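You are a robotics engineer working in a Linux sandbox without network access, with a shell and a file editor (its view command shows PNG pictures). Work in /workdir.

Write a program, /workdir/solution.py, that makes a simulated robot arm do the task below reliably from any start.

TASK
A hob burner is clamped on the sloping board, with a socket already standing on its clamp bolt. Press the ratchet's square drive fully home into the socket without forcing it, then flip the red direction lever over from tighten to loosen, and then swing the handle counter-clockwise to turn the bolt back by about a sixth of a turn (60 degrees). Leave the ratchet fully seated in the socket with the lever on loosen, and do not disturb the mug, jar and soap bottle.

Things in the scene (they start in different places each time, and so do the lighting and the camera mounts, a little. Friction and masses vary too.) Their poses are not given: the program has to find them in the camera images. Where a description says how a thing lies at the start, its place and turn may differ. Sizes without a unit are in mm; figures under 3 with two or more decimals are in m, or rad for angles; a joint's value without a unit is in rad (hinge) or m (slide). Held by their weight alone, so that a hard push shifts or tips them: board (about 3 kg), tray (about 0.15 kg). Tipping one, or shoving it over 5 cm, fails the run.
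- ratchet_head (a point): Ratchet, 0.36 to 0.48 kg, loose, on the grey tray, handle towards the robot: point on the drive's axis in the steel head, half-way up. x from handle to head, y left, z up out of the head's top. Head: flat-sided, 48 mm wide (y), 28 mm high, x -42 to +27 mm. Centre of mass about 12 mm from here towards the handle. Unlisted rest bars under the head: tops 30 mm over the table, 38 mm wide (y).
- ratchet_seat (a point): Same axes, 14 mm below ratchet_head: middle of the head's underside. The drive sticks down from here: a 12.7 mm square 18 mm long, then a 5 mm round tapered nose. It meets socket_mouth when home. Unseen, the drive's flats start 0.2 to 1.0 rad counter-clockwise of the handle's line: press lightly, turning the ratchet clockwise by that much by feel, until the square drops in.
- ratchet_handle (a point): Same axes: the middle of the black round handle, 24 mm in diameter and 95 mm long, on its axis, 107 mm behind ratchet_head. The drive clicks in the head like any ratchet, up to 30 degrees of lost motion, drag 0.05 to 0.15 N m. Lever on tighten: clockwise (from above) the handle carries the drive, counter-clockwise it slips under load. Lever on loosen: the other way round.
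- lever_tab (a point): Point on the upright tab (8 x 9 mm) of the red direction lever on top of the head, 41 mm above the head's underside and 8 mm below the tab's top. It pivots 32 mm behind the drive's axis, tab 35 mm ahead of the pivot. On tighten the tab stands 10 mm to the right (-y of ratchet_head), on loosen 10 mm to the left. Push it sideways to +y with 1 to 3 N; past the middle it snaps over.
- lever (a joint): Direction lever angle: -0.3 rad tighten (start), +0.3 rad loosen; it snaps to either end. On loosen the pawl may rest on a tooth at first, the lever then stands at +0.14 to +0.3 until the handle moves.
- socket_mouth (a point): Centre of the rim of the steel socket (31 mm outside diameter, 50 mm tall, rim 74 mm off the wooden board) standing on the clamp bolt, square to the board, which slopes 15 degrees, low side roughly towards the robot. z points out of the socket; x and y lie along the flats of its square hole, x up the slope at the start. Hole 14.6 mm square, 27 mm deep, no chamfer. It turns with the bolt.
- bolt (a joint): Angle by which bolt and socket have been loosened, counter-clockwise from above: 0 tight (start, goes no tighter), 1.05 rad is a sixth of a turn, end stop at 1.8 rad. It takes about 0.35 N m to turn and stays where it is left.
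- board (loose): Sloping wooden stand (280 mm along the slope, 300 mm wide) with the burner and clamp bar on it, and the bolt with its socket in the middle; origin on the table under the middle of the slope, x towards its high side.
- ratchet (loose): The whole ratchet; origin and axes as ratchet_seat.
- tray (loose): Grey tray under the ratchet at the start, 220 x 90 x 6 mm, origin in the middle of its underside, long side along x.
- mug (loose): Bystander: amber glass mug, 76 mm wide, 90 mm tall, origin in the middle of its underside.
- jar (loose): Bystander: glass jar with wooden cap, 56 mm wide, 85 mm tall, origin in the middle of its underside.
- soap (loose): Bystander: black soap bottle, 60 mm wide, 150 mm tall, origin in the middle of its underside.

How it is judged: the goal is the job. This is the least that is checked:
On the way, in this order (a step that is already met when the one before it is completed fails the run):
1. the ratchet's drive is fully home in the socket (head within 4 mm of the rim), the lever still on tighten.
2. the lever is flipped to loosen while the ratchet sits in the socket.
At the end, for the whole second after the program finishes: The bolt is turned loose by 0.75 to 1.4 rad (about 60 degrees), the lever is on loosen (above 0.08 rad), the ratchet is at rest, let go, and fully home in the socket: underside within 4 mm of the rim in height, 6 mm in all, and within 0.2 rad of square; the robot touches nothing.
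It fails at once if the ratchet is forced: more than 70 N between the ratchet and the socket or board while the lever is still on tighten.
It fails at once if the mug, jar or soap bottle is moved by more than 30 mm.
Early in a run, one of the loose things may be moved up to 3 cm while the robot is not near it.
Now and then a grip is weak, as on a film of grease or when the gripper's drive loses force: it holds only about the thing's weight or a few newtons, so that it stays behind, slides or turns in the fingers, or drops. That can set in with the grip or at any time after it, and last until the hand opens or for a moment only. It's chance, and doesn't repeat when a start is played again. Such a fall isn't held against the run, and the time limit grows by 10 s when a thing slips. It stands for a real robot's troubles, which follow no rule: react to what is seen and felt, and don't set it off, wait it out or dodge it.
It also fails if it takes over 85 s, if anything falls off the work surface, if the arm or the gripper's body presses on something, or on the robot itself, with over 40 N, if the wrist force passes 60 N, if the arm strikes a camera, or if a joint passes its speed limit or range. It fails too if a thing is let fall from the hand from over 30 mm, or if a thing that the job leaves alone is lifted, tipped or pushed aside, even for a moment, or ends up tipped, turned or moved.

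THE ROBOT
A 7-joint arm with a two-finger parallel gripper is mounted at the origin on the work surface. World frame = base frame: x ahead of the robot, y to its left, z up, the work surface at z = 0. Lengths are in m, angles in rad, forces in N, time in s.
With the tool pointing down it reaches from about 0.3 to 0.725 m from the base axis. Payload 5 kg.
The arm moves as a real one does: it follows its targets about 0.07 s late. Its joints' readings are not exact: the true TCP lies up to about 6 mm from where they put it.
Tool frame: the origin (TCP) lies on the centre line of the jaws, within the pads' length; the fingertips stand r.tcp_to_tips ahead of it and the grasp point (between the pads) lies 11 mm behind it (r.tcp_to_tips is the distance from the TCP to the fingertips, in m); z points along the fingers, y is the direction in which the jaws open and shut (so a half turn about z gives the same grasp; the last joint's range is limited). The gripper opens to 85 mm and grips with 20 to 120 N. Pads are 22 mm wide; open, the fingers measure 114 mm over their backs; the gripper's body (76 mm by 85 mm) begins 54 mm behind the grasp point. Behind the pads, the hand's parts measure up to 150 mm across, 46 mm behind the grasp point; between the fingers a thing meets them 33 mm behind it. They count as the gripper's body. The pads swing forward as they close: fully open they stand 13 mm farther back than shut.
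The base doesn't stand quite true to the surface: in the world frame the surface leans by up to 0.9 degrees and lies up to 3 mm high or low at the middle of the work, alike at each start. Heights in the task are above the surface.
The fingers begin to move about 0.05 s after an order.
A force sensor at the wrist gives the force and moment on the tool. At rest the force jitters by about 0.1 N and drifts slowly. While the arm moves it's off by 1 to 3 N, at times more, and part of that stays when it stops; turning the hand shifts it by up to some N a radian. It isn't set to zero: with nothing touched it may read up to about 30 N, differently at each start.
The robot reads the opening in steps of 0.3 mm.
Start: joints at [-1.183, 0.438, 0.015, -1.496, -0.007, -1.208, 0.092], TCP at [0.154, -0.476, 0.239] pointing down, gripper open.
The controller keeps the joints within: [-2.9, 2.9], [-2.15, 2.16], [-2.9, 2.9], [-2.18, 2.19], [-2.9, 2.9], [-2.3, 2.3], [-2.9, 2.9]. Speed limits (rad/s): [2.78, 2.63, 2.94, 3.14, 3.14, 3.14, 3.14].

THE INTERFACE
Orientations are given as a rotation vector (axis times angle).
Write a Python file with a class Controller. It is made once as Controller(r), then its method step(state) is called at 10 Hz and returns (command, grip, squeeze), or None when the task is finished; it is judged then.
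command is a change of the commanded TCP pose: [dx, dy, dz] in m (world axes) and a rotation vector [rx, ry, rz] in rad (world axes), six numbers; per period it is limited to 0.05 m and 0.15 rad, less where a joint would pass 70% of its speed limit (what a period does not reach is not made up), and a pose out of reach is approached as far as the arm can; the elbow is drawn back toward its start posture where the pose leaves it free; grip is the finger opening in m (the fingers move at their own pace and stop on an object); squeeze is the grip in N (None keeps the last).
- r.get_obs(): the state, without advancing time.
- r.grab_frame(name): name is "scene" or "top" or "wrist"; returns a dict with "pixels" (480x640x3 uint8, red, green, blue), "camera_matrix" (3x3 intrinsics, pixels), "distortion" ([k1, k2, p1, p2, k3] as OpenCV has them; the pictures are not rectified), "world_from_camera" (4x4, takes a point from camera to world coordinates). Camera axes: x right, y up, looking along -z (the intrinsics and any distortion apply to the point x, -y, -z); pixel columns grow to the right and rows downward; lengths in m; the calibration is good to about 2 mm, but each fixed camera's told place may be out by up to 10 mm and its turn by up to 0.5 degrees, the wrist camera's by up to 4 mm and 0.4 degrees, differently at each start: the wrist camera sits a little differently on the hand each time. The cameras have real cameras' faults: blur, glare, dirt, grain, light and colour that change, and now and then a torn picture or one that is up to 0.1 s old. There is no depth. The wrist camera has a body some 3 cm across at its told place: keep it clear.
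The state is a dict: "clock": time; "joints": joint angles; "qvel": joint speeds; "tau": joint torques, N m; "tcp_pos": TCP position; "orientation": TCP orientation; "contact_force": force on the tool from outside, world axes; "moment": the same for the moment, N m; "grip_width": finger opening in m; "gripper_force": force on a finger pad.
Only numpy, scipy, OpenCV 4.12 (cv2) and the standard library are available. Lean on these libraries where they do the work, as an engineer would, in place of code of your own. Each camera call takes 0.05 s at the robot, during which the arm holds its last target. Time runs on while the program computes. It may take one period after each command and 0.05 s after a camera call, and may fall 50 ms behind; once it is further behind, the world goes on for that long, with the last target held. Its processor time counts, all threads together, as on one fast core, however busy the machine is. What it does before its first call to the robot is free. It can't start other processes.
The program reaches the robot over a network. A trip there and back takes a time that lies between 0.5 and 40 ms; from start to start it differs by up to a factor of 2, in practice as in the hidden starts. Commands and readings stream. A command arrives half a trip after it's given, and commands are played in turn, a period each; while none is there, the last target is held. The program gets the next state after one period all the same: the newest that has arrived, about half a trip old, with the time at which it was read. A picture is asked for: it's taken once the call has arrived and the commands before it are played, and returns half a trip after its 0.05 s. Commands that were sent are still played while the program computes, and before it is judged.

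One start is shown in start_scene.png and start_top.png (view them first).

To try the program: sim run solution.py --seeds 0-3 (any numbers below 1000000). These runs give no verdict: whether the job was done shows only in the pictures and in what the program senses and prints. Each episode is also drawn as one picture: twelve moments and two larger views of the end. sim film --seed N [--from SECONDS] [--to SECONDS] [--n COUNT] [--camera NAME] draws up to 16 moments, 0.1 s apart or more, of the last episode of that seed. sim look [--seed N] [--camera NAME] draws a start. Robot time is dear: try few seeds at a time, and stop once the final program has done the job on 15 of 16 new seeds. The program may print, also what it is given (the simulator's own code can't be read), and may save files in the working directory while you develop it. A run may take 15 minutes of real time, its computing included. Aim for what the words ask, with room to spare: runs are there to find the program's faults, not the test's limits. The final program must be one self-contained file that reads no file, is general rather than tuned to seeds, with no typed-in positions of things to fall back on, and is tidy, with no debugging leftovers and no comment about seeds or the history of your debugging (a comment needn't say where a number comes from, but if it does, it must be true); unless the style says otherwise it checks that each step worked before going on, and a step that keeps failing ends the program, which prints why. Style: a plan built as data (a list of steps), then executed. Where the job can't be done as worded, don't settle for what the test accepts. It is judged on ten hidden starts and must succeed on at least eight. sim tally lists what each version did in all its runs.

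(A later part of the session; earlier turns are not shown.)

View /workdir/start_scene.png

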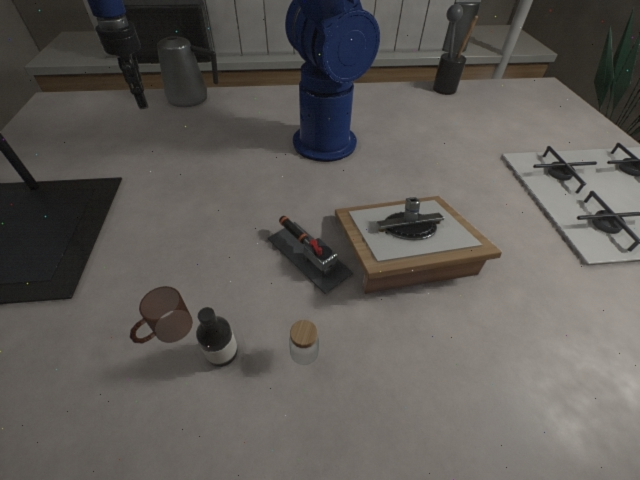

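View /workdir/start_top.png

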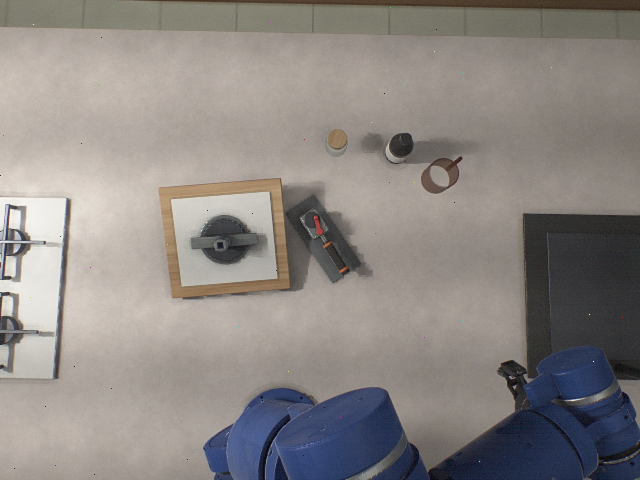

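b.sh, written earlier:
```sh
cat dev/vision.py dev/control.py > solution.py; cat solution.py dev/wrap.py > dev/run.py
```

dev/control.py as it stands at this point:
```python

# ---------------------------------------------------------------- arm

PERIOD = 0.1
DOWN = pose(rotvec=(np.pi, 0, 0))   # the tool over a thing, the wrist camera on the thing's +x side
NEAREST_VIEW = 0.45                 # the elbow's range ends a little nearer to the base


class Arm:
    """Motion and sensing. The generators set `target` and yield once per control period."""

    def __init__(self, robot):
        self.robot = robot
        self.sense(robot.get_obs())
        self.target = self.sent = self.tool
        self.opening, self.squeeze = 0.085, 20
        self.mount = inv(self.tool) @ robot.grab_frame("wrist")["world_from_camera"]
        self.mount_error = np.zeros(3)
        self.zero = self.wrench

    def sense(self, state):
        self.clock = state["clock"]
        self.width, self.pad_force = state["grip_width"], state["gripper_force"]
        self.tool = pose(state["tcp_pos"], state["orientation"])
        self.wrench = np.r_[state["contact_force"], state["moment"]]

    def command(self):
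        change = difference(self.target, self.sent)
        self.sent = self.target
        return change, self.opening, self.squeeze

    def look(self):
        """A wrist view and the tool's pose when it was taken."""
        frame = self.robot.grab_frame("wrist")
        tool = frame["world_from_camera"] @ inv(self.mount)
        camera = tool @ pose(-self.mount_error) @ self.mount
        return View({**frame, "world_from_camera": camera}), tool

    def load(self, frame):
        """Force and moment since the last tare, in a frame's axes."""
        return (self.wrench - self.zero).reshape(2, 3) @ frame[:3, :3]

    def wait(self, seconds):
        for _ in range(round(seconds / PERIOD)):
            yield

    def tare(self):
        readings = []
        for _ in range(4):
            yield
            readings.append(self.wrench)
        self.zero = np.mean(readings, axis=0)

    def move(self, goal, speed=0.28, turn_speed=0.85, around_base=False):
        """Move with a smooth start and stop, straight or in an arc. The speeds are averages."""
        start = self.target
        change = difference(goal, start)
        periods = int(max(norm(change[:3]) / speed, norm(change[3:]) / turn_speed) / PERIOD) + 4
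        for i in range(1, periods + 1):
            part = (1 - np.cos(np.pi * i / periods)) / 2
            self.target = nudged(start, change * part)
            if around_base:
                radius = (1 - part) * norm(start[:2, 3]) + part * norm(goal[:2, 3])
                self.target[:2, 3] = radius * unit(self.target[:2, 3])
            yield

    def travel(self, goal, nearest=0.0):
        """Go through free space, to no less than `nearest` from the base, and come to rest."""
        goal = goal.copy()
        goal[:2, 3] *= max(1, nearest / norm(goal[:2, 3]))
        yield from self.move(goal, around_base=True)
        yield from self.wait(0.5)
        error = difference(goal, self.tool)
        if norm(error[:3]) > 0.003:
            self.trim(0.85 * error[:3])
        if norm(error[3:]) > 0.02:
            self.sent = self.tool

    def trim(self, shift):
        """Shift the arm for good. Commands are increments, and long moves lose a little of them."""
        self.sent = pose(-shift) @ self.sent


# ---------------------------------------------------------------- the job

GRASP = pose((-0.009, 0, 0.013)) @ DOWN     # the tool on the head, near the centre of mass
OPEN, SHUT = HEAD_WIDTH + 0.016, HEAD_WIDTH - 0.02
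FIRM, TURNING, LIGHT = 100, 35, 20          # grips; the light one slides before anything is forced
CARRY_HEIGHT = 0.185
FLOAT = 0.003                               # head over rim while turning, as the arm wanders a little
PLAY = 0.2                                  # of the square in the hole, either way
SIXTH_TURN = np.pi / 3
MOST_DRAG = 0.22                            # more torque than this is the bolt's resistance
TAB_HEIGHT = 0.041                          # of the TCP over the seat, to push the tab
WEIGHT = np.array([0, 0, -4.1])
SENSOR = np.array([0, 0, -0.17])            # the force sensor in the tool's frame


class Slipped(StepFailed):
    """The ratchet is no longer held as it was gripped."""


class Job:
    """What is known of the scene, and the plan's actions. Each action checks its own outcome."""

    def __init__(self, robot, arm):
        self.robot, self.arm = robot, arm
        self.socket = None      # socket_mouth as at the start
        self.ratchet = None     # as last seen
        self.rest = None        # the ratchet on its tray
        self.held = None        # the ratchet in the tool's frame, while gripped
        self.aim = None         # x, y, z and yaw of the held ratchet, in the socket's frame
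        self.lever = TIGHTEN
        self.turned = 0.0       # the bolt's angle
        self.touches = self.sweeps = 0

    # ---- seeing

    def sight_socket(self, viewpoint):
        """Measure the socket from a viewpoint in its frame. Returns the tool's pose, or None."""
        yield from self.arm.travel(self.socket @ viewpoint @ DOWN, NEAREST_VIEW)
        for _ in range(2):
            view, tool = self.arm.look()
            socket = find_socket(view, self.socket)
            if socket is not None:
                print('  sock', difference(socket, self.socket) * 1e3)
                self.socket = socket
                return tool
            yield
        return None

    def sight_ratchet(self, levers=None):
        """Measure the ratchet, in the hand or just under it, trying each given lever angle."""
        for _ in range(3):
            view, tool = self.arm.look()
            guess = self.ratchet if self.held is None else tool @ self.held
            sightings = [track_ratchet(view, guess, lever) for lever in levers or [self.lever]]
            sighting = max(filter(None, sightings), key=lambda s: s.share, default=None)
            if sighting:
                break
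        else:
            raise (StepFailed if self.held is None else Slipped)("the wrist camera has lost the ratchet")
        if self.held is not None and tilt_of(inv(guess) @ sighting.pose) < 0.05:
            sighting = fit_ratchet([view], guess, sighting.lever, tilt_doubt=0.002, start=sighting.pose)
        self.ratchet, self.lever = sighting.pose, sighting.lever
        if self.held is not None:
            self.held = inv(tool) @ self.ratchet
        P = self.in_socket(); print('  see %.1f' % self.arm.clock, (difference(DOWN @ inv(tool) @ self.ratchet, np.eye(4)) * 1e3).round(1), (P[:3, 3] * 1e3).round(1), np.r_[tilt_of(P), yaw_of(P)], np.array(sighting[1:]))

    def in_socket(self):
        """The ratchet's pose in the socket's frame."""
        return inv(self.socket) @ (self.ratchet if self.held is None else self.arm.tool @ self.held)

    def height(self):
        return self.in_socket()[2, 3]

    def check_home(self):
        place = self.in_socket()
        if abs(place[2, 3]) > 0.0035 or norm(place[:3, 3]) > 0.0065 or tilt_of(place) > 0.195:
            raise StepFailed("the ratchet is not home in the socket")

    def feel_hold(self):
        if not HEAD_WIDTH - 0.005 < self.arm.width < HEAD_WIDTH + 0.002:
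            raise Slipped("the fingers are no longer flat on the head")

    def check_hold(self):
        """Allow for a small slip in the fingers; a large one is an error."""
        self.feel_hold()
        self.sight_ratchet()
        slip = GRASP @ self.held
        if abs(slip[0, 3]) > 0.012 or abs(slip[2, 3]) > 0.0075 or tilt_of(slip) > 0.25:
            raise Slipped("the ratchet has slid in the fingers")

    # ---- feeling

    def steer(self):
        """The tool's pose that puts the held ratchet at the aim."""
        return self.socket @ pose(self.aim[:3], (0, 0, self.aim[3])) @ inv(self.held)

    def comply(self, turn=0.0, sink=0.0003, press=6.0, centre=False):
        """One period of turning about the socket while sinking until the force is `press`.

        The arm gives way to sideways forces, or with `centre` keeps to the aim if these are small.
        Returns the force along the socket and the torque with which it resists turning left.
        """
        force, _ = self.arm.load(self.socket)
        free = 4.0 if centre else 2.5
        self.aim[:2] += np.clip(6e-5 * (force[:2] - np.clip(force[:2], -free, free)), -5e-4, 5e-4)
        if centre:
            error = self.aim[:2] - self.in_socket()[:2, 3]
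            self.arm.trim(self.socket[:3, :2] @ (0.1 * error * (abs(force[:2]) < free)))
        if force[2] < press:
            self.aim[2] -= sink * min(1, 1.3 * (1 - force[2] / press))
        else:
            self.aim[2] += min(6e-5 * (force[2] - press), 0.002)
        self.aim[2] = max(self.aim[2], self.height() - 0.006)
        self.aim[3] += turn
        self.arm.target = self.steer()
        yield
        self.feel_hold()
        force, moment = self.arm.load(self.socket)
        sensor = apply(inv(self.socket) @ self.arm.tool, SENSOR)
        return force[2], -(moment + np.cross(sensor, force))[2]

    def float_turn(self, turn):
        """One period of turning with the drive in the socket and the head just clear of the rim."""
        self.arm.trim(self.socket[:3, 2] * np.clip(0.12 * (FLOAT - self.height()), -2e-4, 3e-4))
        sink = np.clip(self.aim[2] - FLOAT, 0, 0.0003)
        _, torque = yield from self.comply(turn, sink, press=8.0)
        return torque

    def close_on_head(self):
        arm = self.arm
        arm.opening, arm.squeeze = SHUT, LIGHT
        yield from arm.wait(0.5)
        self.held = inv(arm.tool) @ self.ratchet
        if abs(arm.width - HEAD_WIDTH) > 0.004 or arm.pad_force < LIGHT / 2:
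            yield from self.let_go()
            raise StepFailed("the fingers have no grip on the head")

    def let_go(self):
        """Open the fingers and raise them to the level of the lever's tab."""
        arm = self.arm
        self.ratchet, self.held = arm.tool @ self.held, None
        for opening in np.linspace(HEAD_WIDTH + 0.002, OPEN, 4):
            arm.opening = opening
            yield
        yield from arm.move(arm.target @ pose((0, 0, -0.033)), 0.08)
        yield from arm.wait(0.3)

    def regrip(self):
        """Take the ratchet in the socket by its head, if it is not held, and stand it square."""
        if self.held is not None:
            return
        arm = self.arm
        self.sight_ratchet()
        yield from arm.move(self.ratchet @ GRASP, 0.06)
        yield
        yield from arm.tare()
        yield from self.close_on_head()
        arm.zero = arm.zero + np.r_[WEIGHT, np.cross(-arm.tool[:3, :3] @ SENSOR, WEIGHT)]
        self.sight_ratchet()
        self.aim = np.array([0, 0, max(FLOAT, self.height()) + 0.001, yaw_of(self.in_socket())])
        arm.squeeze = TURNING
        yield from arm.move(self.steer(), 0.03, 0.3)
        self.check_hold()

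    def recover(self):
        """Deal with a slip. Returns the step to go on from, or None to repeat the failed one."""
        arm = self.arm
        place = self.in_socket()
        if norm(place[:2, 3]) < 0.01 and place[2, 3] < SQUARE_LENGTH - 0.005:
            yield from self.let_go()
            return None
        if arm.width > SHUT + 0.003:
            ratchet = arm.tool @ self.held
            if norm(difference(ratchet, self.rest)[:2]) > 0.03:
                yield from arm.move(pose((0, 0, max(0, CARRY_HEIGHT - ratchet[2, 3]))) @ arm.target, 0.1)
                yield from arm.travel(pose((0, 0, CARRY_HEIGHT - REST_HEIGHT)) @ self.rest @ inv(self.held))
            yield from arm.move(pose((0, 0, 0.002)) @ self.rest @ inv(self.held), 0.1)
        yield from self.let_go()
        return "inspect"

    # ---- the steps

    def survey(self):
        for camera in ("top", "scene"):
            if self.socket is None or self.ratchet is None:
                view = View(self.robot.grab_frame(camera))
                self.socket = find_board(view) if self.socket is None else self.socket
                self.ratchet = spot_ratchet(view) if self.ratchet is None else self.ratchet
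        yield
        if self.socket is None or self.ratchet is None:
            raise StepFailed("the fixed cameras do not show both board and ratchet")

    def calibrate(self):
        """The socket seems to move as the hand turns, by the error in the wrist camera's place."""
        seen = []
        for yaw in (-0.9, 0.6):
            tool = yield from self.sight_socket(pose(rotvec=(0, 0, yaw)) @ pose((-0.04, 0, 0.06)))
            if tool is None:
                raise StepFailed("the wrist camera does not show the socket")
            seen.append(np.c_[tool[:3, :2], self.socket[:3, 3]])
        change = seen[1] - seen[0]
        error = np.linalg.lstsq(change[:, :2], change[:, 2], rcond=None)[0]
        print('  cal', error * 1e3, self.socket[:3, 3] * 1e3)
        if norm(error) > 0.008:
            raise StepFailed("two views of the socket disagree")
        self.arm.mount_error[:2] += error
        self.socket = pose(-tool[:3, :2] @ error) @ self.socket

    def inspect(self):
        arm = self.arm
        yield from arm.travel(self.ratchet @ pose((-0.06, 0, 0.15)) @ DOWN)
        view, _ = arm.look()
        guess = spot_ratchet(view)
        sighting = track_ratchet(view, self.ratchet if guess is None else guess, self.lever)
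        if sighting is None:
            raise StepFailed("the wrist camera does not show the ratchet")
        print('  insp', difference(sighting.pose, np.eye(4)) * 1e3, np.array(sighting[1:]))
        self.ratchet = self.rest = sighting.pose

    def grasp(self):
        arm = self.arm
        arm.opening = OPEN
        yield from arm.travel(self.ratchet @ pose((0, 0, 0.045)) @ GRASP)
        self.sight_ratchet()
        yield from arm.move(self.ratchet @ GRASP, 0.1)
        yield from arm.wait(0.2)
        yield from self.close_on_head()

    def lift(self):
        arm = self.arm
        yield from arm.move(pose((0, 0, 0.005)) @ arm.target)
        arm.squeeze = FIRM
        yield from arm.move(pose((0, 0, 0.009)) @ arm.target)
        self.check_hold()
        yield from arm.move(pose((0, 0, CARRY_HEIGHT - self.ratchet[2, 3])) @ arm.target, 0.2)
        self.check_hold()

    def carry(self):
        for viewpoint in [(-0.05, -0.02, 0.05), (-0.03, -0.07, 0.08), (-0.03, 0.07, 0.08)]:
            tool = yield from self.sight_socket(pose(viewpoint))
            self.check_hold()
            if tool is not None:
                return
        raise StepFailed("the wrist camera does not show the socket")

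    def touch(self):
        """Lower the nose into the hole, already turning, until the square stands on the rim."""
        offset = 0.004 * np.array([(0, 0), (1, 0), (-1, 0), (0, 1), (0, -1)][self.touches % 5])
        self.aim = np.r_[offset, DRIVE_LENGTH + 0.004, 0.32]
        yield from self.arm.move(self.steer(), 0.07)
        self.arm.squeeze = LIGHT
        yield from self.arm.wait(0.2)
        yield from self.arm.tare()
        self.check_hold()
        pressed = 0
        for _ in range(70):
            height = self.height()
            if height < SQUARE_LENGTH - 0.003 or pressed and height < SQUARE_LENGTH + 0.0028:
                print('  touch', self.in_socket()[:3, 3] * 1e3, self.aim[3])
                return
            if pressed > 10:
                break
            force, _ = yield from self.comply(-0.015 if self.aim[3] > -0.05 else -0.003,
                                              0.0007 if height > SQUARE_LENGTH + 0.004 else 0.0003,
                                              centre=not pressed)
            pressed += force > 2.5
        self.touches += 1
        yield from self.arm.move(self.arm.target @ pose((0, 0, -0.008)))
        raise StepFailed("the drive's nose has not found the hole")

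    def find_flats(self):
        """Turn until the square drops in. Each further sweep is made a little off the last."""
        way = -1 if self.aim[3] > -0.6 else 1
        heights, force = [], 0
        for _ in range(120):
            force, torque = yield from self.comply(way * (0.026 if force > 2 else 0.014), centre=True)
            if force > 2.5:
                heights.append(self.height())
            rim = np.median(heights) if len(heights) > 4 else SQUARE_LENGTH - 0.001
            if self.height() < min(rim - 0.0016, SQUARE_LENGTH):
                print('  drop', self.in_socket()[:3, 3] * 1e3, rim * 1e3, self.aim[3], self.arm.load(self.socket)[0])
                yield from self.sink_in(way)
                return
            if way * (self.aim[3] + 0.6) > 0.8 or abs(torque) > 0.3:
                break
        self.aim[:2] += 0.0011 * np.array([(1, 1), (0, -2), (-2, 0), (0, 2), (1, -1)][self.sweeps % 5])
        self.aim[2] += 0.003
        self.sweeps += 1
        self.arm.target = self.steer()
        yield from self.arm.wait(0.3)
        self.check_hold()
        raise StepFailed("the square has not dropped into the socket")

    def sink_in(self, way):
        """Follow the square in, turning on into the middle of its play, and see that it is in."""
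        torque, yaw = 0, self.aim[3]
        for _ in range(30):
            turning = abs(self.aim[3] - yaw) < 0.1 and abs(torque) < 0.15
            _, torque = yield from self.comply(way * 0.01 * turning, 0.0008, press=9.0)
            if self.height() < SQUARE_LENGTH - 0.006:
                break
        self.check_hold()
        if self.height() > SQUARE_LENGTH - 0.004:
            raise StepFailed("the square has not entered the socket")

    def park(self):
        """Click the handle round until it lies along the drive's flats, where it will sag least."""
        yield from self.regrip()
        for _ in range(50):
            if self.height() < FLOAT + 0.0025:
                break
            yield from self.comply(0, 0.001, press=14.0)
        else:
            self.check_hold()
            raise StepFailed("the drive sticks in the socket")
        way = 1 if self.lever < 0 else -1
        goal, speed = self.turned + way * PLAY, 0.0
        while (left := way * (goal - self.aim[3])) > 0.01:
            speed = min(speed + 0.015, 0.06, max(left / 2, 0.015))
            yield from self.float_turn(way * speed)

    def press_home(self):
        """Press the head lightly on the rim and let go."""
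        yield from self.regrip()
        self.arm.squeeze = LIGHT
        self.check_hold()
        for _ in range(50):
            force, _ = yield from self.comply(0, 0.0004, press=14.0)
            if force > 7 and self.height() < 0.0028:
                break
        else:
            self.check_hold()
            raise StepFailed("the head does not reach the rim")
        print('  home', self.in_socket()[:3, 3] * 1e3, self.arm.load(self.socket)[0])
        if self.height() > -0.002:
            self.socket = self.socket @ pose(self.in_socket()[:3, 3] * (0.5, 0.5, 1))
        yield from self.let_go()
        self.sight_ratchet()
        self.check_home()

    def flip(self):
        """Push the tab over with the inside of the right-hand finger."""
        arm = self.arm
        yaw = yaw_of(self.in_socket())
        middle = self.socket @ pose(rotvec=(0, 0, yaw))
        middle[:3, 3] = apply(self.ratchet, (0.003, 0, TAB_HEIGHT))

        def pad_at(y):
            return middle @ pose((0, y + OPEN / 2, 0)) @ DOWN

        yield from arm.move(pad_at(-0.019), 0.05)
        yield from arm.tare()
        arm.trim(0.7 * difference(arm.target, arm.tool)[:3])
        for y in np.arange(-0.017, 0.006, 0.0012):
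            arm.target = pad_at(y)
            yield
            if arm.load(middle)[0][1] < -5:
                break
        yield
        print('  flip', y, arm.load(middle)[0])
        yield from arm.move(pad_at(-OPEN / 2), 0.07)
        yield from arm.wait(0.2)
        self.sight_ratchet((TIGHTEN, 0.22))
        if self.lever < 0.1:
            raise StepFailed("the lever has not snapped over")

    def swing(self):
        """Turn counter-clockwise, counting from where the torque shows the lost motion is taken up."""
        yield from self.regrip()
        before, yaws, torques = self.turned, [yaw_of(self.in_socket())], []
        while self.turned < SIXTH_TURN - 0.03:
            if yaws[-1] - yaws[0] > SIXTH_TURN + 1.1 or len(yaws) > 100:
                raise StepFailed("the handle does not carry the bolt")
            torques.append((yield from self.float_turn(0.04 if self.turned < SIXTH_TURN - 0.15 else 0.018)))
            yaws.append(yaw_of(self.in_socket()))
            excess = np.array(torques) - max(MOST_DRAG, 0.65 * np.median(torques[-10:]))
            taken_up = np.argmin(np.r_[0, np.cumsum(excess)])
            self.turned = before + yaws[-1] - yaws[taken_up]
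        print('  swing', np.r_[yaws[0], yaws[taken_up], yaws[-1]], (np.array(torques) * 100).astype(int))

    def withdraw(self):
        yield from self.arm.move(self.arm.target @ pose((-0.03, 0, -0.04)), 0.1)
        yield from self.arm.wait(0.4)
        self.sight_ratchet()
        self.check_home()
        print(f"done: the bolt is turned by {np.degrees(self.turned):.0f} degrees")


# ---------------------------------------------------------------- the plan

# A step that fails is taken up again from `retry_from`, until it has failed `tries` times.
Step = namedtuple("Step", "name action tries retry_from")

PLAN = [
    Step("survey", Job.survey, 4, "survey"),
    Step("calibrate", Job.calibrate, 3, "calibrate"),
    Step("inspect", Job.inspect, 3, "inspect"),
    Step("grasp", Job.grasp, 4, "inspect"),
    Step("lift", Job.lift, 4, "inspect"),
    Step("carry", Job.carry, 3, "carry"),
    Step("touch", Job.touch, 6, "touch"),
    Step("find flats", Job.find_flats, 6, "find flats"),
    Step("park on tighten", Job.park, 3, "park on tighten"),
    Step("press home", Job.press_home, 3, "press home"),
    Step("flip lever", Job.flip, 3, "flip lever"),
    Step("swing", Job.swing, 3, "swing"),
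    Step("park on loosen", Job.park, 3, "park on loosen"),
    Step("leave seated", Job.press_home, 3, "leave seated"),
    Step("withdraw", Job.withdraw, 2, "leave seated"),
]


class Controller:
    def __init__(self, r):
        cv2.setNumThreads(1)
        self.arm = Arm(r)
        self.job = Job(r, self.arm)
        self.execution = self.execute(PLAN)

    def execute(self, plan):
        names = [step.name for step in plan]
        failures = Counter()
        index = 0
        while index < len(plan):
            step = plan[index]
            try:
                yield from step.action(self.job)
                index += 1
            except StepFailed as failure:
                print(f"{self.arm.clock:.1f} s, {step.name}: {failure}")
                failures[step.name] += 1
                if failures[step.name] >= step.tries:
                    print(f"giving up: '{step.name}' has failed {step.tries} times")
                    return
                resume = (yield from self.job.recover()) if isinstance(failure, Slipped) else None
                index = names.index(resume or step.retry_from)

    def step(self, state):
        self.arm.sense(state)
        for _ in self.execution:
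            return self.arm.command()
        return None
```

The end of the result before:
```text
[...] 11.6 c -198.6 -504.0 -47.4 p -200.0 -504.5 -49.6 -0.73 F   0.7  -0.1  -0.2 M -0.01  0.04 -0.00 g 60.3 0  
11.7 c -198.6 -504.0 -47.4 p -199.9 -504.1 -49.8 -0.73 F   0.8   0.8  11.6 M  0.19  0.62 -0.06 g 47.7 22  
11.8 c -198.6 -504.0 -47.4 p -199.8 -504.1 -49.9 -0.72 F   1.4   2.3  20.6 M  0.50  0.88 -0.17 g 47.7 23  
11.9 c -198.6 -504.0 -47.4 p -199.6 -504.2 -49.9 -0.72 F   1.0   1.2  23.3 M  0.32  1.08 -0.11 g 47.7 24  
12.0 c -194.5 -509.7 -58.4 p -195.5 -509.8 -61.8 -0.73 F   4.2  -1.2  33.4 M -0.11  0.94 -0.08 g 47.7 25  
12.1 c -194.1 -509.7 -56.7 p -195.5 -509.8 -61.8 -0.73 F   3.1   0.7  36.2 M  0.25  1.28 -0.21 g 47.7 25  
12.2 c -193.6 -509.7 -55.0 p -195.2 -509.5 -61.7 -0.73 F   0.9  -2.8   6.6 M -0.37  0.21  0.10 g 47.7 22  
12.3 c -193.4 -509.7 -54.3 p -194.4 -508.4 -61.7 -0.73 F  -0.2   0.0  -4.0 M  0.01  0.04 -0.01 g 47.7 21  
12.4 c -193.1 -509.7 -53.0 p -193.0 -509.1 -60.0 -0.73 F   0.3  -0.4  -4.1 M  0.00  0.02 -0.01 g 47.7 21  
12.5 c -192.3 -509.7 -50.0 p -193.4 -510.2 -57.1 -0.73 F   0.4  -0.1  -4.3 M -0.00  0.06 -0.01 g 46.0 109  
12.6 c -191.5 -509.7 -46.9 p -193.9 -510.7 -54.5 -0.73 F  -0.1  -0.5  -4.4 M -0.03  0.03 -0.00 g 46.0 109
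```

```bash
cd /workdir; python3 - <<'E'
s=open('dev/control.py').read()
def rep(a,b,new):
    global s
    i=s.index(a);j=s.index(b,i);s=s[:i]+new+s[j:]
def sub(a,b):
    global s
    assert a in s,a
    s=s.replace(a,b)
sub('''        self.robot = robot
        self.sense(robot.get_obs())''','''        self.robot = robot
        self.drift = lambda tool: 0.0       # what the unloaded force sensor reads, by the tool's pose
        self.sense(robot.get_obs())''')
sub('''state["moment"]]''','''state["moment"]] - self.drift(self.tool)''')
sub("FIRM, TURNING, LIGHT = 100, 35, 20          # grips; the light one slides before anything is forced","LIGHT, TURNING, FIRM = 22, 35, 120          # grips; a light one softens the contact with the socket")
sub("FLOAT = 0.003 ","FLOAT = 0.005 ")
sub("MOST_DRAG = 0.22","MOST_DRAG = 0.21")
sub("        self.touches = self","        self.lost_motion = 0.0  # how far the handle has swung without the bolt\n        self.touches = self")
sub('''        self.sight_ratchet()
        slip = GRASP @ self.held
''','''        before = self.held
        self.sight_ratchet()
        change = difference(self.held, before)
        if norm(change[:3]) > 0.003 or norm(change[3:]) > 0.08:
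            print('  SQUEEZE')
            self.arm.squeeze = FIRM
        slip = GRASP @ self.held
''')
sub("Allow for a small slip in the fingers; a large one is an error.","After a small slip in the fingers, allow for it and grip harder; a large one is an error.")
rep("    def comply(","    def close_on_head",'''    def comply(self, turn, rise, centre=False):
        """One period of turning about the socket and rising along it.

        The arm gives way to sideways forces, or with `centre` keeps to the aim if these are small.
        Returns the force along the socket and the torque with which it resists turning left.
        """
        sideways = self.arm.load(self.socket)[0, :2]
        free = 4.0 if centre else 2.5
        self.aim[:2] += np.clip(GIVE * (sideways - np.clip(sideways, -free, free)), -5e-4, 5e-4)
        if centre:
            error = self.aim[:2] - self.in_socket()[:2, 3]
            self.arm.trim(self.socket[:3, :2] @ (0.1 * error * (abs(sideways) < free)))
        if np.sign(rise) * (self.aim[2] - self.height()) < 0.009:
            self.aim[2] += rise
        self.aim[3] += turn
        self.arm.target = self.steer()
        yield
        self.feel_hold()
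        force, moment = self.arm.load(self.socket)
        sensor = apply(inv(self.socket) @ self.arm.tool, SENSOR)
        return force[2], -(moment + np.cross(sensor, force))[2]

    def press(self, turn=0.0, sink=0.0003, limit=6.0, centre=False):
        """One period of comply(), sinking until the force along the socket reaches the limit."""
        force = self.arm.load(self.socket)[0, 2]
        if force < limit:
            rise = -sink * min(1, 1.3 * (1 - force / limit))
        else:
            rise = min(GIVE * (force - limit), 0.002)
        return (yield from self.comply(turn, rise, centre))

    def float_turn(self, turn):
        """One period of comply(), with the drive in the socket and the head just clear of the rim."""
        force = self.arm.load(self.socket)[0, 2]
        rise = np.clip(0.25 * (FLOAT - self.height()), -0.0004, 0.0008)
        if abs(force) > 4:
            rise = GIVE * force + rise * (rise * force > 0)
        _, torque = yield from self.comply(turn, rise)
        return torque

''')
sub("WEIGHT = np","GIVE = 6e-5                                 # how far the arm yields in a period, per newton\nWEIGHT = np")
sub('''        yield from arm.wait(0.5)
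        self.held = inv(arm.tool) @ self.ratchet
''','''        yield from arm.wait(0.2)
        self.held = inv(arm.tool) @ self.ratchet
        arm.target = arm.target @ pose((0, 0, -0.002))      # the pads swing forward as they close
        yield from arm.wait(0.3)
''')
sub("max(FLOAT, self.height()) + 0.001","max(FLOAT, self.height())")
sub('''        arm = self.arm
        self.sight_ratchet()
        yield from arm.move(self.ratchet @ GRASP, 0.06)''','''        arm = self.arm
        self.sight_ratchet()
        if not self.engaged():
            raise StepFailed("the ratchet has left the socket")
        yield from arm.move(self.ratchet @ GRASP, 0.06)''')
sub('''    def check_home(self):''','''    def engaged(self):
        place = self.in_socket()[:3, 3]
        return norm(place[:2]) < 0.01 and abs(place[2]) < SQUARE_LENGTH - 0.004

    def check_home(self):''')
sub('''        place = self.in_socket()
        if norm(place[:2, 3]) < 0.01 and place[2, 3] < SQUARE_LENGTH - 0.005:
''','''        if self.engaged():
''')
rep("    def calibrate","        print('  cal'",'''    def calibrate(self):
        """Turn the empty hand over the socket, through the job's range.

        The socket seems to move by the error in the wrist camera's place, and the force sensor
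        shows how its zero depends on the turn.
        """
        arm, seen = self.arm, []
        arm.drift = lambda tool: 0.0
        to_socket = inv(self.socket)
        for yaw in (-0.9, 1.7):
            yaws, wrenches = [], []
            for _ in self.go_over_socket(pose(rotvec=(0, 0, yaw)) @ pose((-0.035, 0, 0.06))):
                yield
                yaws.append(yaw_of(to_socket @ arm.tool))
                wrenches.append(arm.wrench)
            tool = self.sight_socket()
            if tool is None:
                raise StepFailed("the wrist camera does not show the socket")
            seen.append(np.c_[tool[:3, :2], self.socket[:3, 3]])
        forces, moments = np.hsplit(np.array(wrenches), 2)
        curves = np.polyfit(yaws, forces, 2), np.polyfit(yaws, moments, 5)
        arm.drift = lambda tool: np.ravel([
            np.polyval(curve, np.clip(yaw_of(to_socket @ tool), yaws[0], yaws[-1])) for curve in curves])
        change = seen[1] - seen[0]
        error = np.linalg.lstsq(change[:, :2], change[:, 2], rcond=None)[0]
''')
rep("    def sight_socket","        for _ in range(2):",'''    def go_over_socket(self, viewpoint):
        yield from self.arm.travel(self.socket @ viewpoint @ DOWN, NEAREST_VIEW)

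    def sight_socket(self):
        """Measure the socket. Returns the tool's pose, or None if the socket is not seen."""
''')
sub("                return tool\n            yield\n","                return tool\n")
sub('''            tool = yield from self.sight_socket(pose(viewpoint))
            self.check_hold()
            if tool is not None:''','''            yield from self.go_over_socket(pose(viewpoint))
            self.check_hold()
            if self.sight_socket() is not None:''')
sub('''        yield from arm.move(pose((0, 0, 0.005)) @ arm.target)
        arm.squeeze = FIRM
        yield from arm.move(pose((0, 0, 0.009)) @ arm.target)
''','''        yield from arm.move(pose((0, 0, 0.013)) @ arm.target, 0.05)
''')
sub('''        self.arm.squeeze = LIGHT
        yield from self.arm.wait(0.2)''','''        yield from self.arm.wait(0.2)''')
sub('''self.comply(-0.015 if self.aim[3] > -0.05 else -0.003,
                                              0.0007 if height > SQUARE_LENGTH + 0.004 else 0.0003,
                                              centre''','''self.press(-0.015 if self.aim[3] > -0.05 else -0.003,
                                             0.0007 if height > SQUARE_LENGTH + 0.004 else 0.0003,
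                                             centre''')
sub("self.comply(way * (0.026","self.press(way * (0.026")
sub("self.comply(way * 0.01 * turning, 0.0008, press=9.0)","self.press(way * 0.01 * turning, 0.0008, limit=9.0)")
rep("    def park(","    def flip(",'''    def press_home(self):
        """Slide the drive in until the head is felt, and seen, to stand on the rim."""
        yield from self.regrip()
        for _ in range(60):
            sink = np.interp(self.height(), (0.002, 0.005), (0.0003, 0.001))
            force, _ = yield from self.press(0, sink, limit=16.0)
            if force > 7 and self.height() < 0.0025:
                break
        self.check_hold()
        print('  home', self.in_socket()[:3, 3] * 1e3, self.arm.load(self.socket)[0])
        if abs(self.height()) > 0.003:
            raise StepFailed("the head does not stand on the rim")
        self.socket = self.socket @ pose((0, 0, self.height()))
        self.aim[2] = (inv(self.socket) @ self.arm.target @ self.held)[2, 3]

    def park(self):
        """Click the handle round until it lies along the drive's flats, where it will sag least."""
        yield from self.regrip()
        if self.height() < 0.0015:
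            self.aim[2] += FLOAT
            for _ in range(3):
                yield from self.comply(0, 0)
        way = 1 if self.lever < 0 else -1
        goal, speed = self.turned + way * PLAY, 0.0
        while (left := way * (goal - self.aim[3])) > 0.01:
            speed = min(speed + 0.005, 0.055, max(left / 4, 0.012))
            yield from self.float_turn(way * speed)

    def set_down(self):
        yield from self.press_home()
        yield from self.let_go()
        self.sight_ratchet()
        self.check_home()

''')
sub("for y in np.arange(-0.017, 0.006, 0.0012)","for y in np.arange(-0.017, 0.0055, 0.0015)")
rep("        before, yaws, torques","            yaws.append(yaw_of(self.in_socket()))",'''        turned, lost = self.turned, self.lost_motion
        yaws, torques, speed = [yaw_of(self.in_socket())], [], 0.0
        while self.turned < SIXTH_TURN:
            if self.lost_motion > 1.5 or len(yaws) > 100:
                raise StepFailed("the handle does not carry the bolt")
            speed = min(speed + 0.005, 0.04, max((SIXTH_TURN - self.turned) / 5, 0.012))
            torques.append((yield from self.float_turn(speed)))
''')
sub("            self.turned = before + yaws[-1] - yaws[taken_up]\n","            self.turned = turned + yaws[-1] - yaws[taken_up]\n            self.lost_motion = lost + yaws[taken_up] - yaws[0]\n")
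sub('''    Step("park on tighten", Job.park, 3, "park on tighten"),
    Step("press home", Job.press_home, 3, "press home"),
''','''    Step("press home", Job.press_home, 3, "press home"),
    Step("park on tighten", Job.park, 3, "park on tighten"),
    Step("set down", Job.set_down, 3, "set down"),
''')
sub('"leave seated", Job.press_home','"leave seated", Job.set_down')
open('dev/control.py','w').write(s)
E
sh dev/b.sh; sim run dev/run.py --seeds 10-13 | grep -v sock\ 
```

```text
seed 10: ran (89.43 s, 2.93 s of it while the program computed)
  peaks (forces smoothed over 0.04 s; joint_speed as a share of its limit): {'wrist_N': 40.86, 'joint_speed': 0.4}
  printed:
    log 40491
      cal [-2.15 -3.15] [562.91  94.53 133.79]
      insp [ 462.4  -378.04   24.21   16.53   12.94 -284.09] [-0.3   0.99]
      see 12.0 [  8.2   1.4 -58.5   8.7  -3.    4.7] [ -44.  -485.4 -101.9] [ 0.25 -0.11] [-0.3   0.86]
      see 14.2 [ 10.9  -0.8 -28.2  -0.9  -1.    1.7] [ -43.6 -486.6 -102.8] [ 0.25 -0.1 ] [-0.29  0.82]
      SQUEEZE
    14.2 s, lift: the ratchet has slid in the fingers
      insp [ 460.78 -379.1    23.7    37.27   13.84 -288.56] [-0.29  0.89]
      see 18.7 [ 11.3   1.3 -57.1  -5.7  -7.3   2.8] [ -45.5 -487.4 -102. ] [ 0.26 -0.12] [-0.3   0.91]
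      see 20.9 [  9.3  -0.8 -13.2  -0.    1.2  -5.3] [ -44.4 -488.6  -88.8] [ 0.26 -0.12] [-0.29  0.84]
      see 22.1 [  9.2  -0.8 -13.2  -0.2   1.1  -6.9] [  -5.5 -490.4   55.5] [ 0.25 -0.12] [-0.29  0.79]
      see 24.6 [  9.1  -0.9 -13.3  -0.1   1.3  -8.6] [-41.5 -24.3  38. ] [ 0.   -0.01] [-0.3   0.77]
      see 26.4 [  8.9  -1.  -13.6   0.1   1.3 -10.8] [ 0.5  1.2 25.8] [0.   0.32] [-0.29  0.69]
      touch [ 0.45  0.48 18.16] 0.03499999999999985
      drop [-0.26 -0.28 16.4 ] 18.03130330345312 -0.6210000000000004 [ 1.34  0.08 -0.61]
      see 32.4 [  9.   -0.9 -13.4   0.1   1.2  -2.5] [-0.8 -0.6 11.3] [ 0.   -0.69] [-0.3   0.84]
      see 33.7 [  8.8  -0.9 -13.5  -0.    1.2  -1.8] [0.5 0.6 0.5] [ 0.  -0.7] [-0.3   0.83]
      home [0.48 0.63 0.51] [-1.29  0.9  14.83]
      see 37.5 [  8.8  -1.1 -13.5   0.    1.1 -14.3] [ 1.7 -0.1 -0.5] [0.   0.18] [-0.17  0.7 ]
      home [ 1.66 -0.07 -0.5 ] [ 2.56  5.14 10.91]
      see 39.1 [   6.8   -2.3  -44.8    0.9 -138.  -196.2] [ 0.6 -1.3  1.3] [ 0.14 -0.  ] [-0.17  0.79]
      flip 0.003999999999999993 [ 0.21 -0.47  0.22]
      see 42.9 [   3.1    0.9  -39.9  -11.8 -139.1   -1.2] [ 0.6 -1.4  1.4] [ 0.14 -0.01] [0.29 0.81]
      see 42.9 [   3.1    1.1  -39.8   -8.2 -140.9    0.9] [ 0.6 -1.3  1.5] [ 0.14 -0.  ] [0.29 0.83]
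      see 45.1 [ 11.5  -1.2 -12.3   0.1   1.9  -9.8] [ 2.8 -2.4  2.4] [ 0.14 -0.01] [0.31 0.69]
      see 46.0 [ 11.5  -1.8 -16.8 -23.2 -68.   -6.3] [ 0.8 -2.6 -0.3] [ 0.08 -0.01] [0.3  0.71]
      SQUEEZE
      swing [-0.01  0.5   1.54] [-4 -5 -4 -2 -3 -1  0  2  2  3  3  3  7  7 10 13 20 26 31 34 34 34 35 36 35 35 36 36 36 36 37 37 35 37 37 36 37 37 36 36 37 37 37 38 36 34 33]
      see 59.0 [  21.2   -2.7  -19.1  -76.1 -166.6  -74. ] [7.6 6.6 6.7] [0.11 0.78] [0.25 0.58]
      SQUEEZE
    59.0 s, leave seated: the ratchet has slid in the fingers
      insp [ 454.17 -377.64   22.63    6.34   64.32 -250.83] [0.32 0.97]
      see 68.9 [  9.4  -0.9 -59.2   7.3  -4.9  -4.5] [ -52.7 -487.5  -99.2] [ 0.31 -0.08] [0.32 0.92]
      see 71.0 [  8.4  -1.2 -15.   -0.4   1.4 -13.9] [ -52.  -489.9  -85.8] [ 0.31 -0.1 ] [0.31 0.78]
      see 72.2 [  8.2  -1.1 -15.2  -0.2   1.6  -9.2] [ -11.7 -488.3   58.5] [ 0.3  -0.09] [0.31 0.78]
      see 74.8 [  8.1  -1.5 -15.5  -0.1   2.  -21.5] [-41.5 -24.7  37.5] [ 0.   -0.02] [0.32 0.71]
      see 76.2 [  8.   -1.5 -15.6  -0.    2.4 -18.2] [-21.2 -70.   63.4] [ 0.   -0.02] [0.32 0.7 ]
      see 78.0 [  8.   -1.4 -15.7   0.1   3.1 -19.3] [-21.9  70.7  63.9] [ 0.   -0.02] [0.32 0.71]
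    78.0 s, carry: the wrist camera does not show the socket
      see 79.6 [  8.   -1.5 -15.6   0.3   3.7 -18.4] [-42.3 -21.5  33.2] [ 0.01 -0.02] [0.32 0.69]
      see 81.1 [  7.9  -1.5 -15.7   0.3   4.2 -19. ] [-20.4 -70.7  65.4] [ 0.   -0.02] [0.33 0.7 ]
      see 82.9 [  8.   -1.5 -15.6   0.3   4.5 -20.2] [-22.6  72.2  63.4] [ 0.   -0.02] [0.33 0.7 ]
    82.9 s, carry: the wrist camera does not show the socket
      see 84.4 [  7.9  -1.5 -15.7   0.5   5.1 -19.5] [-41.4 -23.8  34.9] [ 0.   -0.02] [0.33 0.69]
      see 85.9 [  7.8  -1.4 -15.8   0.6   5.5 -17. ] [-20.5 -73.8  65. ] [ 0.   -0.02] [0.32 0.72]
      see 87.7 [  7.9  -1.5 -15.7   0.6   5.9 -20.5] [-21.8  69.3  64.9] [ 0.01 -0.02] [0.33 0.69]
    87.7 s, carry: the wrist camera does not show the socket
    giving up: 'carry' has failed 3 times
seed 11: ran (51.43 s, 0.69 s of it while the program computed)
  peaks (forces smoothed over 0.04 s; joint_speed as a share of its limit): {'wrist_N': 29.86, 'joint_speed': 0.37}
  printed:
    log 37259
      cal [-3.05  1.47] [641.83 177.12 135.69]
      insp [ 479.47 -296.38   25.1    16.82   18.6  -659.92] [-0.3  1. ]
      see 12.7 [  7.3   0.4 -55.4 -14.8  -6.3  -1.1] [ -69.5 -501.   -95.4] [ 0.27 -0.43] [-0.3   0.97]
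      see 14.9 [10.3  0.1 -8.8  1.1 -1.5 -6.1] [ -65.2 -501.8  -79.9] [ 0.27 -0.44] [-0.29  0.8 ]
      see 16.1 [  9.6   0.1 -10.    1.2  -1.1  -6.8] [ -28.3 -502.1   57.4] [ 0.26 -0.44] [-0.3   0.79]
      see 18.7 [ 10.   -0.1  -9.3   1.7  -0.5 -12.3] [-42.4 -22.8  37.5] [ 0.   -0.01] [-0.3   0.66]
      see 21.0 [10.  -0.  -9.1  2.  -0.2 -9.6] [ 1.5  1.1 27.4] [0.   0.32] [-0.29  0.7 ]
      touch [ 0.45  0.49 18.59] 0.03499999999999985
      drop [-0.37 -0.26 16.42] 18.307885375271976 -0.3630000000000002 [ 0.   -0.02 -0.03]
      see 25.6 [10.1  0.1 -9.2  2.  -0.1 -6.9] [-1.  -0.4 11.7] [ 0.   -0.42] [-0.3   0.74]
      see 27.0 [10.3 -0.  -8.7  2.1  0.3 -9.7] [ 0.9 -0.4  1.3] [ 0.   -0.44] [-0.29  0.77]
      home [ 0.86 -0.38  1.32] [-3.21 -1.72 18.99]
      see 30.5 [10.1 -0.  -8.8  2.3  0.6 -1.7] [ 2.2  1.2 -1.1] [0.01 0.2 ] [-0.21  0.7 ]
      home [ 2.21  1.19 -1.13] [ 2.64  3.83 34.24]
      see 32.1 [  10.9   -0.4  -38.2   13.  -148.1 -133.9] [1.7 0.6 2. ] [0.15 0.06] [-0.2   0.89]
      flip 0.003999999999999993 [-0.01  0.62 -0.12]
      see 36.0 [   2.8    0.8  -41.7   -4.6 -141.3   -6.7] [1.4 0.2 1.5] [0.14 0.06] [0.31 0.83]
      see 36.0 [   3.     0.9  -41.2   -5.  -143.7   -7.9] [1.7 0.2 2. ] [0.14 0.06] [0.31 0.82]
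      see 38.1 [  9.8  -0.3 -13.5  -0.9   1.5  -6.1] [2.  0.1 1.8] [0.15 0.05] [0.32 0.78]
      see 39.0 [  9.7  -0.3 -14.1  -1.    1.3  -7.4] [ 2.8 -1.2  8. ] [0.01 0.05] [0.32 0.79]
      swing [0.05 0.48 1.54] [-1  0  3  1  4  3  4  6  6  6  7  6  8 12 19 24 30 31 36 36 37 37 37 36 36 35 36 37 36 37 37 35 36 35 35 36 36 36 35 36 34 33 33 33 33 34]
      see 47.1 [  9.4   0.  -16.5  -1.1   1.3   3.2] [ 3.2 -1.2 -0.1] [0.01 0.87] [0.31 0.83]
      home [ 3.22 -1.2  -0.05] [-6.04  5.85 14.75]
      see 48.7 [ 13.8  -2.2 -45.6 -20.8 -49.6  32.5] [ 3.1 -1.2  0.7] [0.06 0.91] [0.3 0.9]
      see 50.1 [ 42.2  -2.7 -87.4 -23.5 -39.1  31.5] [ 2.9 -2.1 -0.1] [0.05 0.91] [0.31 0.93]
    done: the bolt is turned by 61 degrees
seed 12: ran (49.94 s, 0.09 s of it while the program computed)
  peaks (forces smoothed over 0.04 s; joint_speed as a share of its limit): {'wrist_N': 37.22, 'joint_speed': 0.41}
  printed:
    log 38514
      cal [ 1.58 -0.54] [462.74 285.66 141.37]
      insp [ 549.39 -222.98   28.57   28.95   16.27 -329.56] [-0.29  1.  ]
      see 12.5 [  6.7   0.5 -58.6   1.1 -11.2  -0.6] [ 136.8 -486.2 -148.8] [ 0.25 -0.17] [-0.29  0.97]
      see 14.7 [ 11.9  -0.5 -10.4   0.1  -2.   -7.7] [ 140.8 -487.4 -133.3] [ 0.25 -0.18] [-0.29  0.8 ]
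      see 15.8 [ 11.5  -0.4 -11.    0.4  -2.4  -8.7] [ 176.4 -487.3    1.6] [ 0.24 -0.18] [-0.29  0.77]
      see 18.5 [ 11.8  -0.5 -10.7   0.7  -2.1  -5. ] [-40.4 -23.2  39.3] [ 0.   -0.01] [-0.29  0.89]
      see 20.2 [ 11.8  -0.4 -10.6   0.9  -1.7  -0.4] [ 0.1  2.3 26.9] [0.   0.33] [-0.3   0.91]
      touch [ 0.2   0.55 18.29] 0.03499999999999985
      drop [-0.14  0.   16.18] 17.989579202803657 -0.21900000000000022 [3.06 3.97 1.02]
      see 24.1 [ 11.6  -0.5 -10.9   1.1  -1.9  -4.4] [-0.3  0.1 11.3] [ 0.   -0.28] [-0.29  0.82]
      see 25.6 [ 11.5  -0.5 -10.8   1.3  -2.3 -12.6] [-0.3  0.6  0.6] [ 0.   -0.29] [-0.29  0.8 ]
      home [-0.27  0.58  0.64] [-0.51 -1.98 10.06]
      see 29.0 [ 11.5  -0.4 -10.5   1.6  -2.4  -6.6] [ 0.2  1.6 -0.5] [0.01 0.21] [-0.18  0.81]
      home [ 0.16  1.58 -0.51] [-4.9   3.7  41.29]
      see 30.6 [  10.6   -0.6  -40.6    4.3 -149.2 -188.2] [-1.1  0.3  1.5] [0.15 0.02] [-0.18  0.94]
      flip 0.003999999999999993 [-0.13  0.18 -0.35]
      see 34.5 [   3.5    0.4  -40.2  -12.8 -144.7   -0.2] [-0.9 -0.1  1.9] [0.15 0.02] [0.31 0.94]
      see 34.5 [   3.6    0.5  -39.9  -10.  -147.4   -0.1] [-0.8 -0.1  2.1] [0.15 0.02] [0.31 0.91]
      see 36.5 [  9.5  -0.8 -12.1  -1.8   2.3  -6.5] [-0.8 -0.6  2.4] [0.15 0.02] [0.31 0.79]
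      see 37.4 [  9.6  -0.7 -12.2  -2.    2.6  -4.3] [ 0.1 -2.5  2.1] [0.01 0.02] [0.31 0.73]
      swing [0.02 0.48 1.53] [-5 -5  0 -3 -5 -5 -1  1  1  1  0  1  0  2  9 15 22 28 30 30 31 30 31 31 31 30 31 32 29 29 29 29 29 29 28 28 28 29 29 30 29 31 31 31 29 24]
      see 45.7 [  9.5  -0.6 -12.3  -2.2   2.9   5.2] [1.4 1.  0.2] [0.01 0.85] [0.3  0.85]
      home [1.4  0.95 0.22] [-5.22  1.92 17.55]
      see 47.3 [ 12.2  -0.4 -42.9 -18.4 -20.4  18.4] [ 0.6  1.  -0.1] [0.03 0.87] [0.3  0.98]
      see 48.6 [ 41.2   0.2 -84.7 -19.5 -13.1  16.6] [ 0.4  0.7 -0.8] [0.03 0.87] [0.29 0.95]
    done: the bolt is turned by 60 degrees
seed 13: ran (47.65 s, 0.14 s of it while the program computed)
  peaks (forces smoothed over 0.04 s; joint_speed as a share of its limit): {'wrist_N': 36.68, 'joint_speed': 0.41}
  printed:
    log 40202
      cal [0.78 2.04] [497.53 172.87 139.74]
      insp [ 518.51 -126.2    28.75   26.12   15.43  247.33] [-0.29  1.  ]
      see 12.1 [  9.3   1.5 -56.   -2.7 -12.7   1. ] [ -65.  -296.5  -92. ] [0.25 0.04] [-0.29  0.97]
      see 14.2 [ 10.4  -0.2 -11.5  -0.7  -1.   -3.2] [ -62.  -296.8  -77.1] [0.25 0.03] [-0.29  0.83]
      see 15.3 [ 10.2  -0.2 -11.7  -0.4  -0.8  -3.4] [ -24.2 -296.4   57.9] [0.25 0.03] [-0.29  0.85]
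      see 17.2 [ 10.1  -0.2 -11.8  -0.2  -0.7  -4.2] [-41.  -23.8  39.4] [ 0.   -0.01] [-0.3   0.88]
      see 18.9 [ 10.1  -0.2 -11.8  -0.1  -0.4  -2.3] [ 0.6  1.5 25.9] [0.   0.32] [-0.3  0.9]
      touch [ 0.5   0.4  18.28] 0.06499999999999985
      drop [ 0.1   0.12 15.19] 16.999999999999996 -0.10100000000000015 [2.03 2.1  1.62]
      see 22.2 [ 10.   -0.2 -11.9   0.2  -0.7  -5.3] [-0.1  0.  11.4] [ 0.   -0.15] [-0.29  0.85]
      see 23.7 [ 10.1  -0.2 -11.7   0.4  -1.1  -4.5] [0.1 0.1 1. ] [ 0.   -0.15] [-0.29  0.85]
      home [0.15 0.12 1.02] [-1.8   1.61 12.24]
      see 26.8 [ 10.   -0.2 -11.4   0.6  -1.6  -7.1] [ 1.4  1.  -0.9] [0.01 0.2 ] [-0.17  0.8 ]
      home [ 1.39  0.96 -0.89] [ 5.11  7.05 40.87]
      see 28.3 [  10.1   -1.1  -41.8    2.6 -149.4 -191.1] [ 0.9 -0.2  2. ] [0.15 0.01] [-0.17  0.99]
      flip 0.003999999999999993 [0.05 0.14 0.35]
      see 32.2 [   3.8    0.9  -39.6   -9.6 -148.9    0.8] [ 0.9 -0.3  2.1] [0.15 0.01] [0.31 0.92]
      see 32.2 [   3.9    0.7  -39.4  -12.2 -149.5   -0.1] [ 1.  -0.4  2.2] [0.15 0.01] [0.31 0.93]
      see 34.3 [  9.8  -0.4 -12.3  -0.5   1.7  -2.8] [ 0.8 -0.5  2.6] [0.15 0.01] [0.31 0.82]
      see 35.2 [  9.8  -0.4 -12.5  -0.7   1.6  -3.1] [ 2.3 -1.8  6.8] [0.01 0.  ] [0.31 0.85]
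      swing [0.   0.47 1.52] [ 0  1  4  2  2  3  5  3  7  6  6  6  5  5 11 16 24 30 35 36 36 37 37 36 37 37 37 37 36 36 37 36 36 36 36 35 35 35 36 37 36 36 35 35 30 29]
      see 43.5 [  9.7  -0.4 -12.7  -0.6   1.3   1.1] [ 3.2 -2.9 -0.3] [0.01 0.86] [0.3  0.85]
      home [ 3.21 -2.93 -0.34] [ 1.97 -0.97 17.49]
      see 45.0 [ 12.9  -3.  -43.7  -8.5 -26.3   7.1] [ 3.2 -2.8  0.3] [0.03 0.87] [0.3  0.96]
      see 46.3 [ 43.3  -2.1 -84.8 -25.4 -20.3   7. ] [ 3.3 -3.4 -0.2] [0.04 0.86] [0.29 0.96]
    done: the bolt is turned by 60 degrees
seed 10 drawn, picture: /workdir/pics/film_14_10.png
seed 11 drawn, picture: /workdir/pics/film_14_11.png
seed 12 drawn, picture: /workdir/pics/film_14_12.png
seed 13 drawn, picture: /workdir/pics/film_14_13.png
4 run
```

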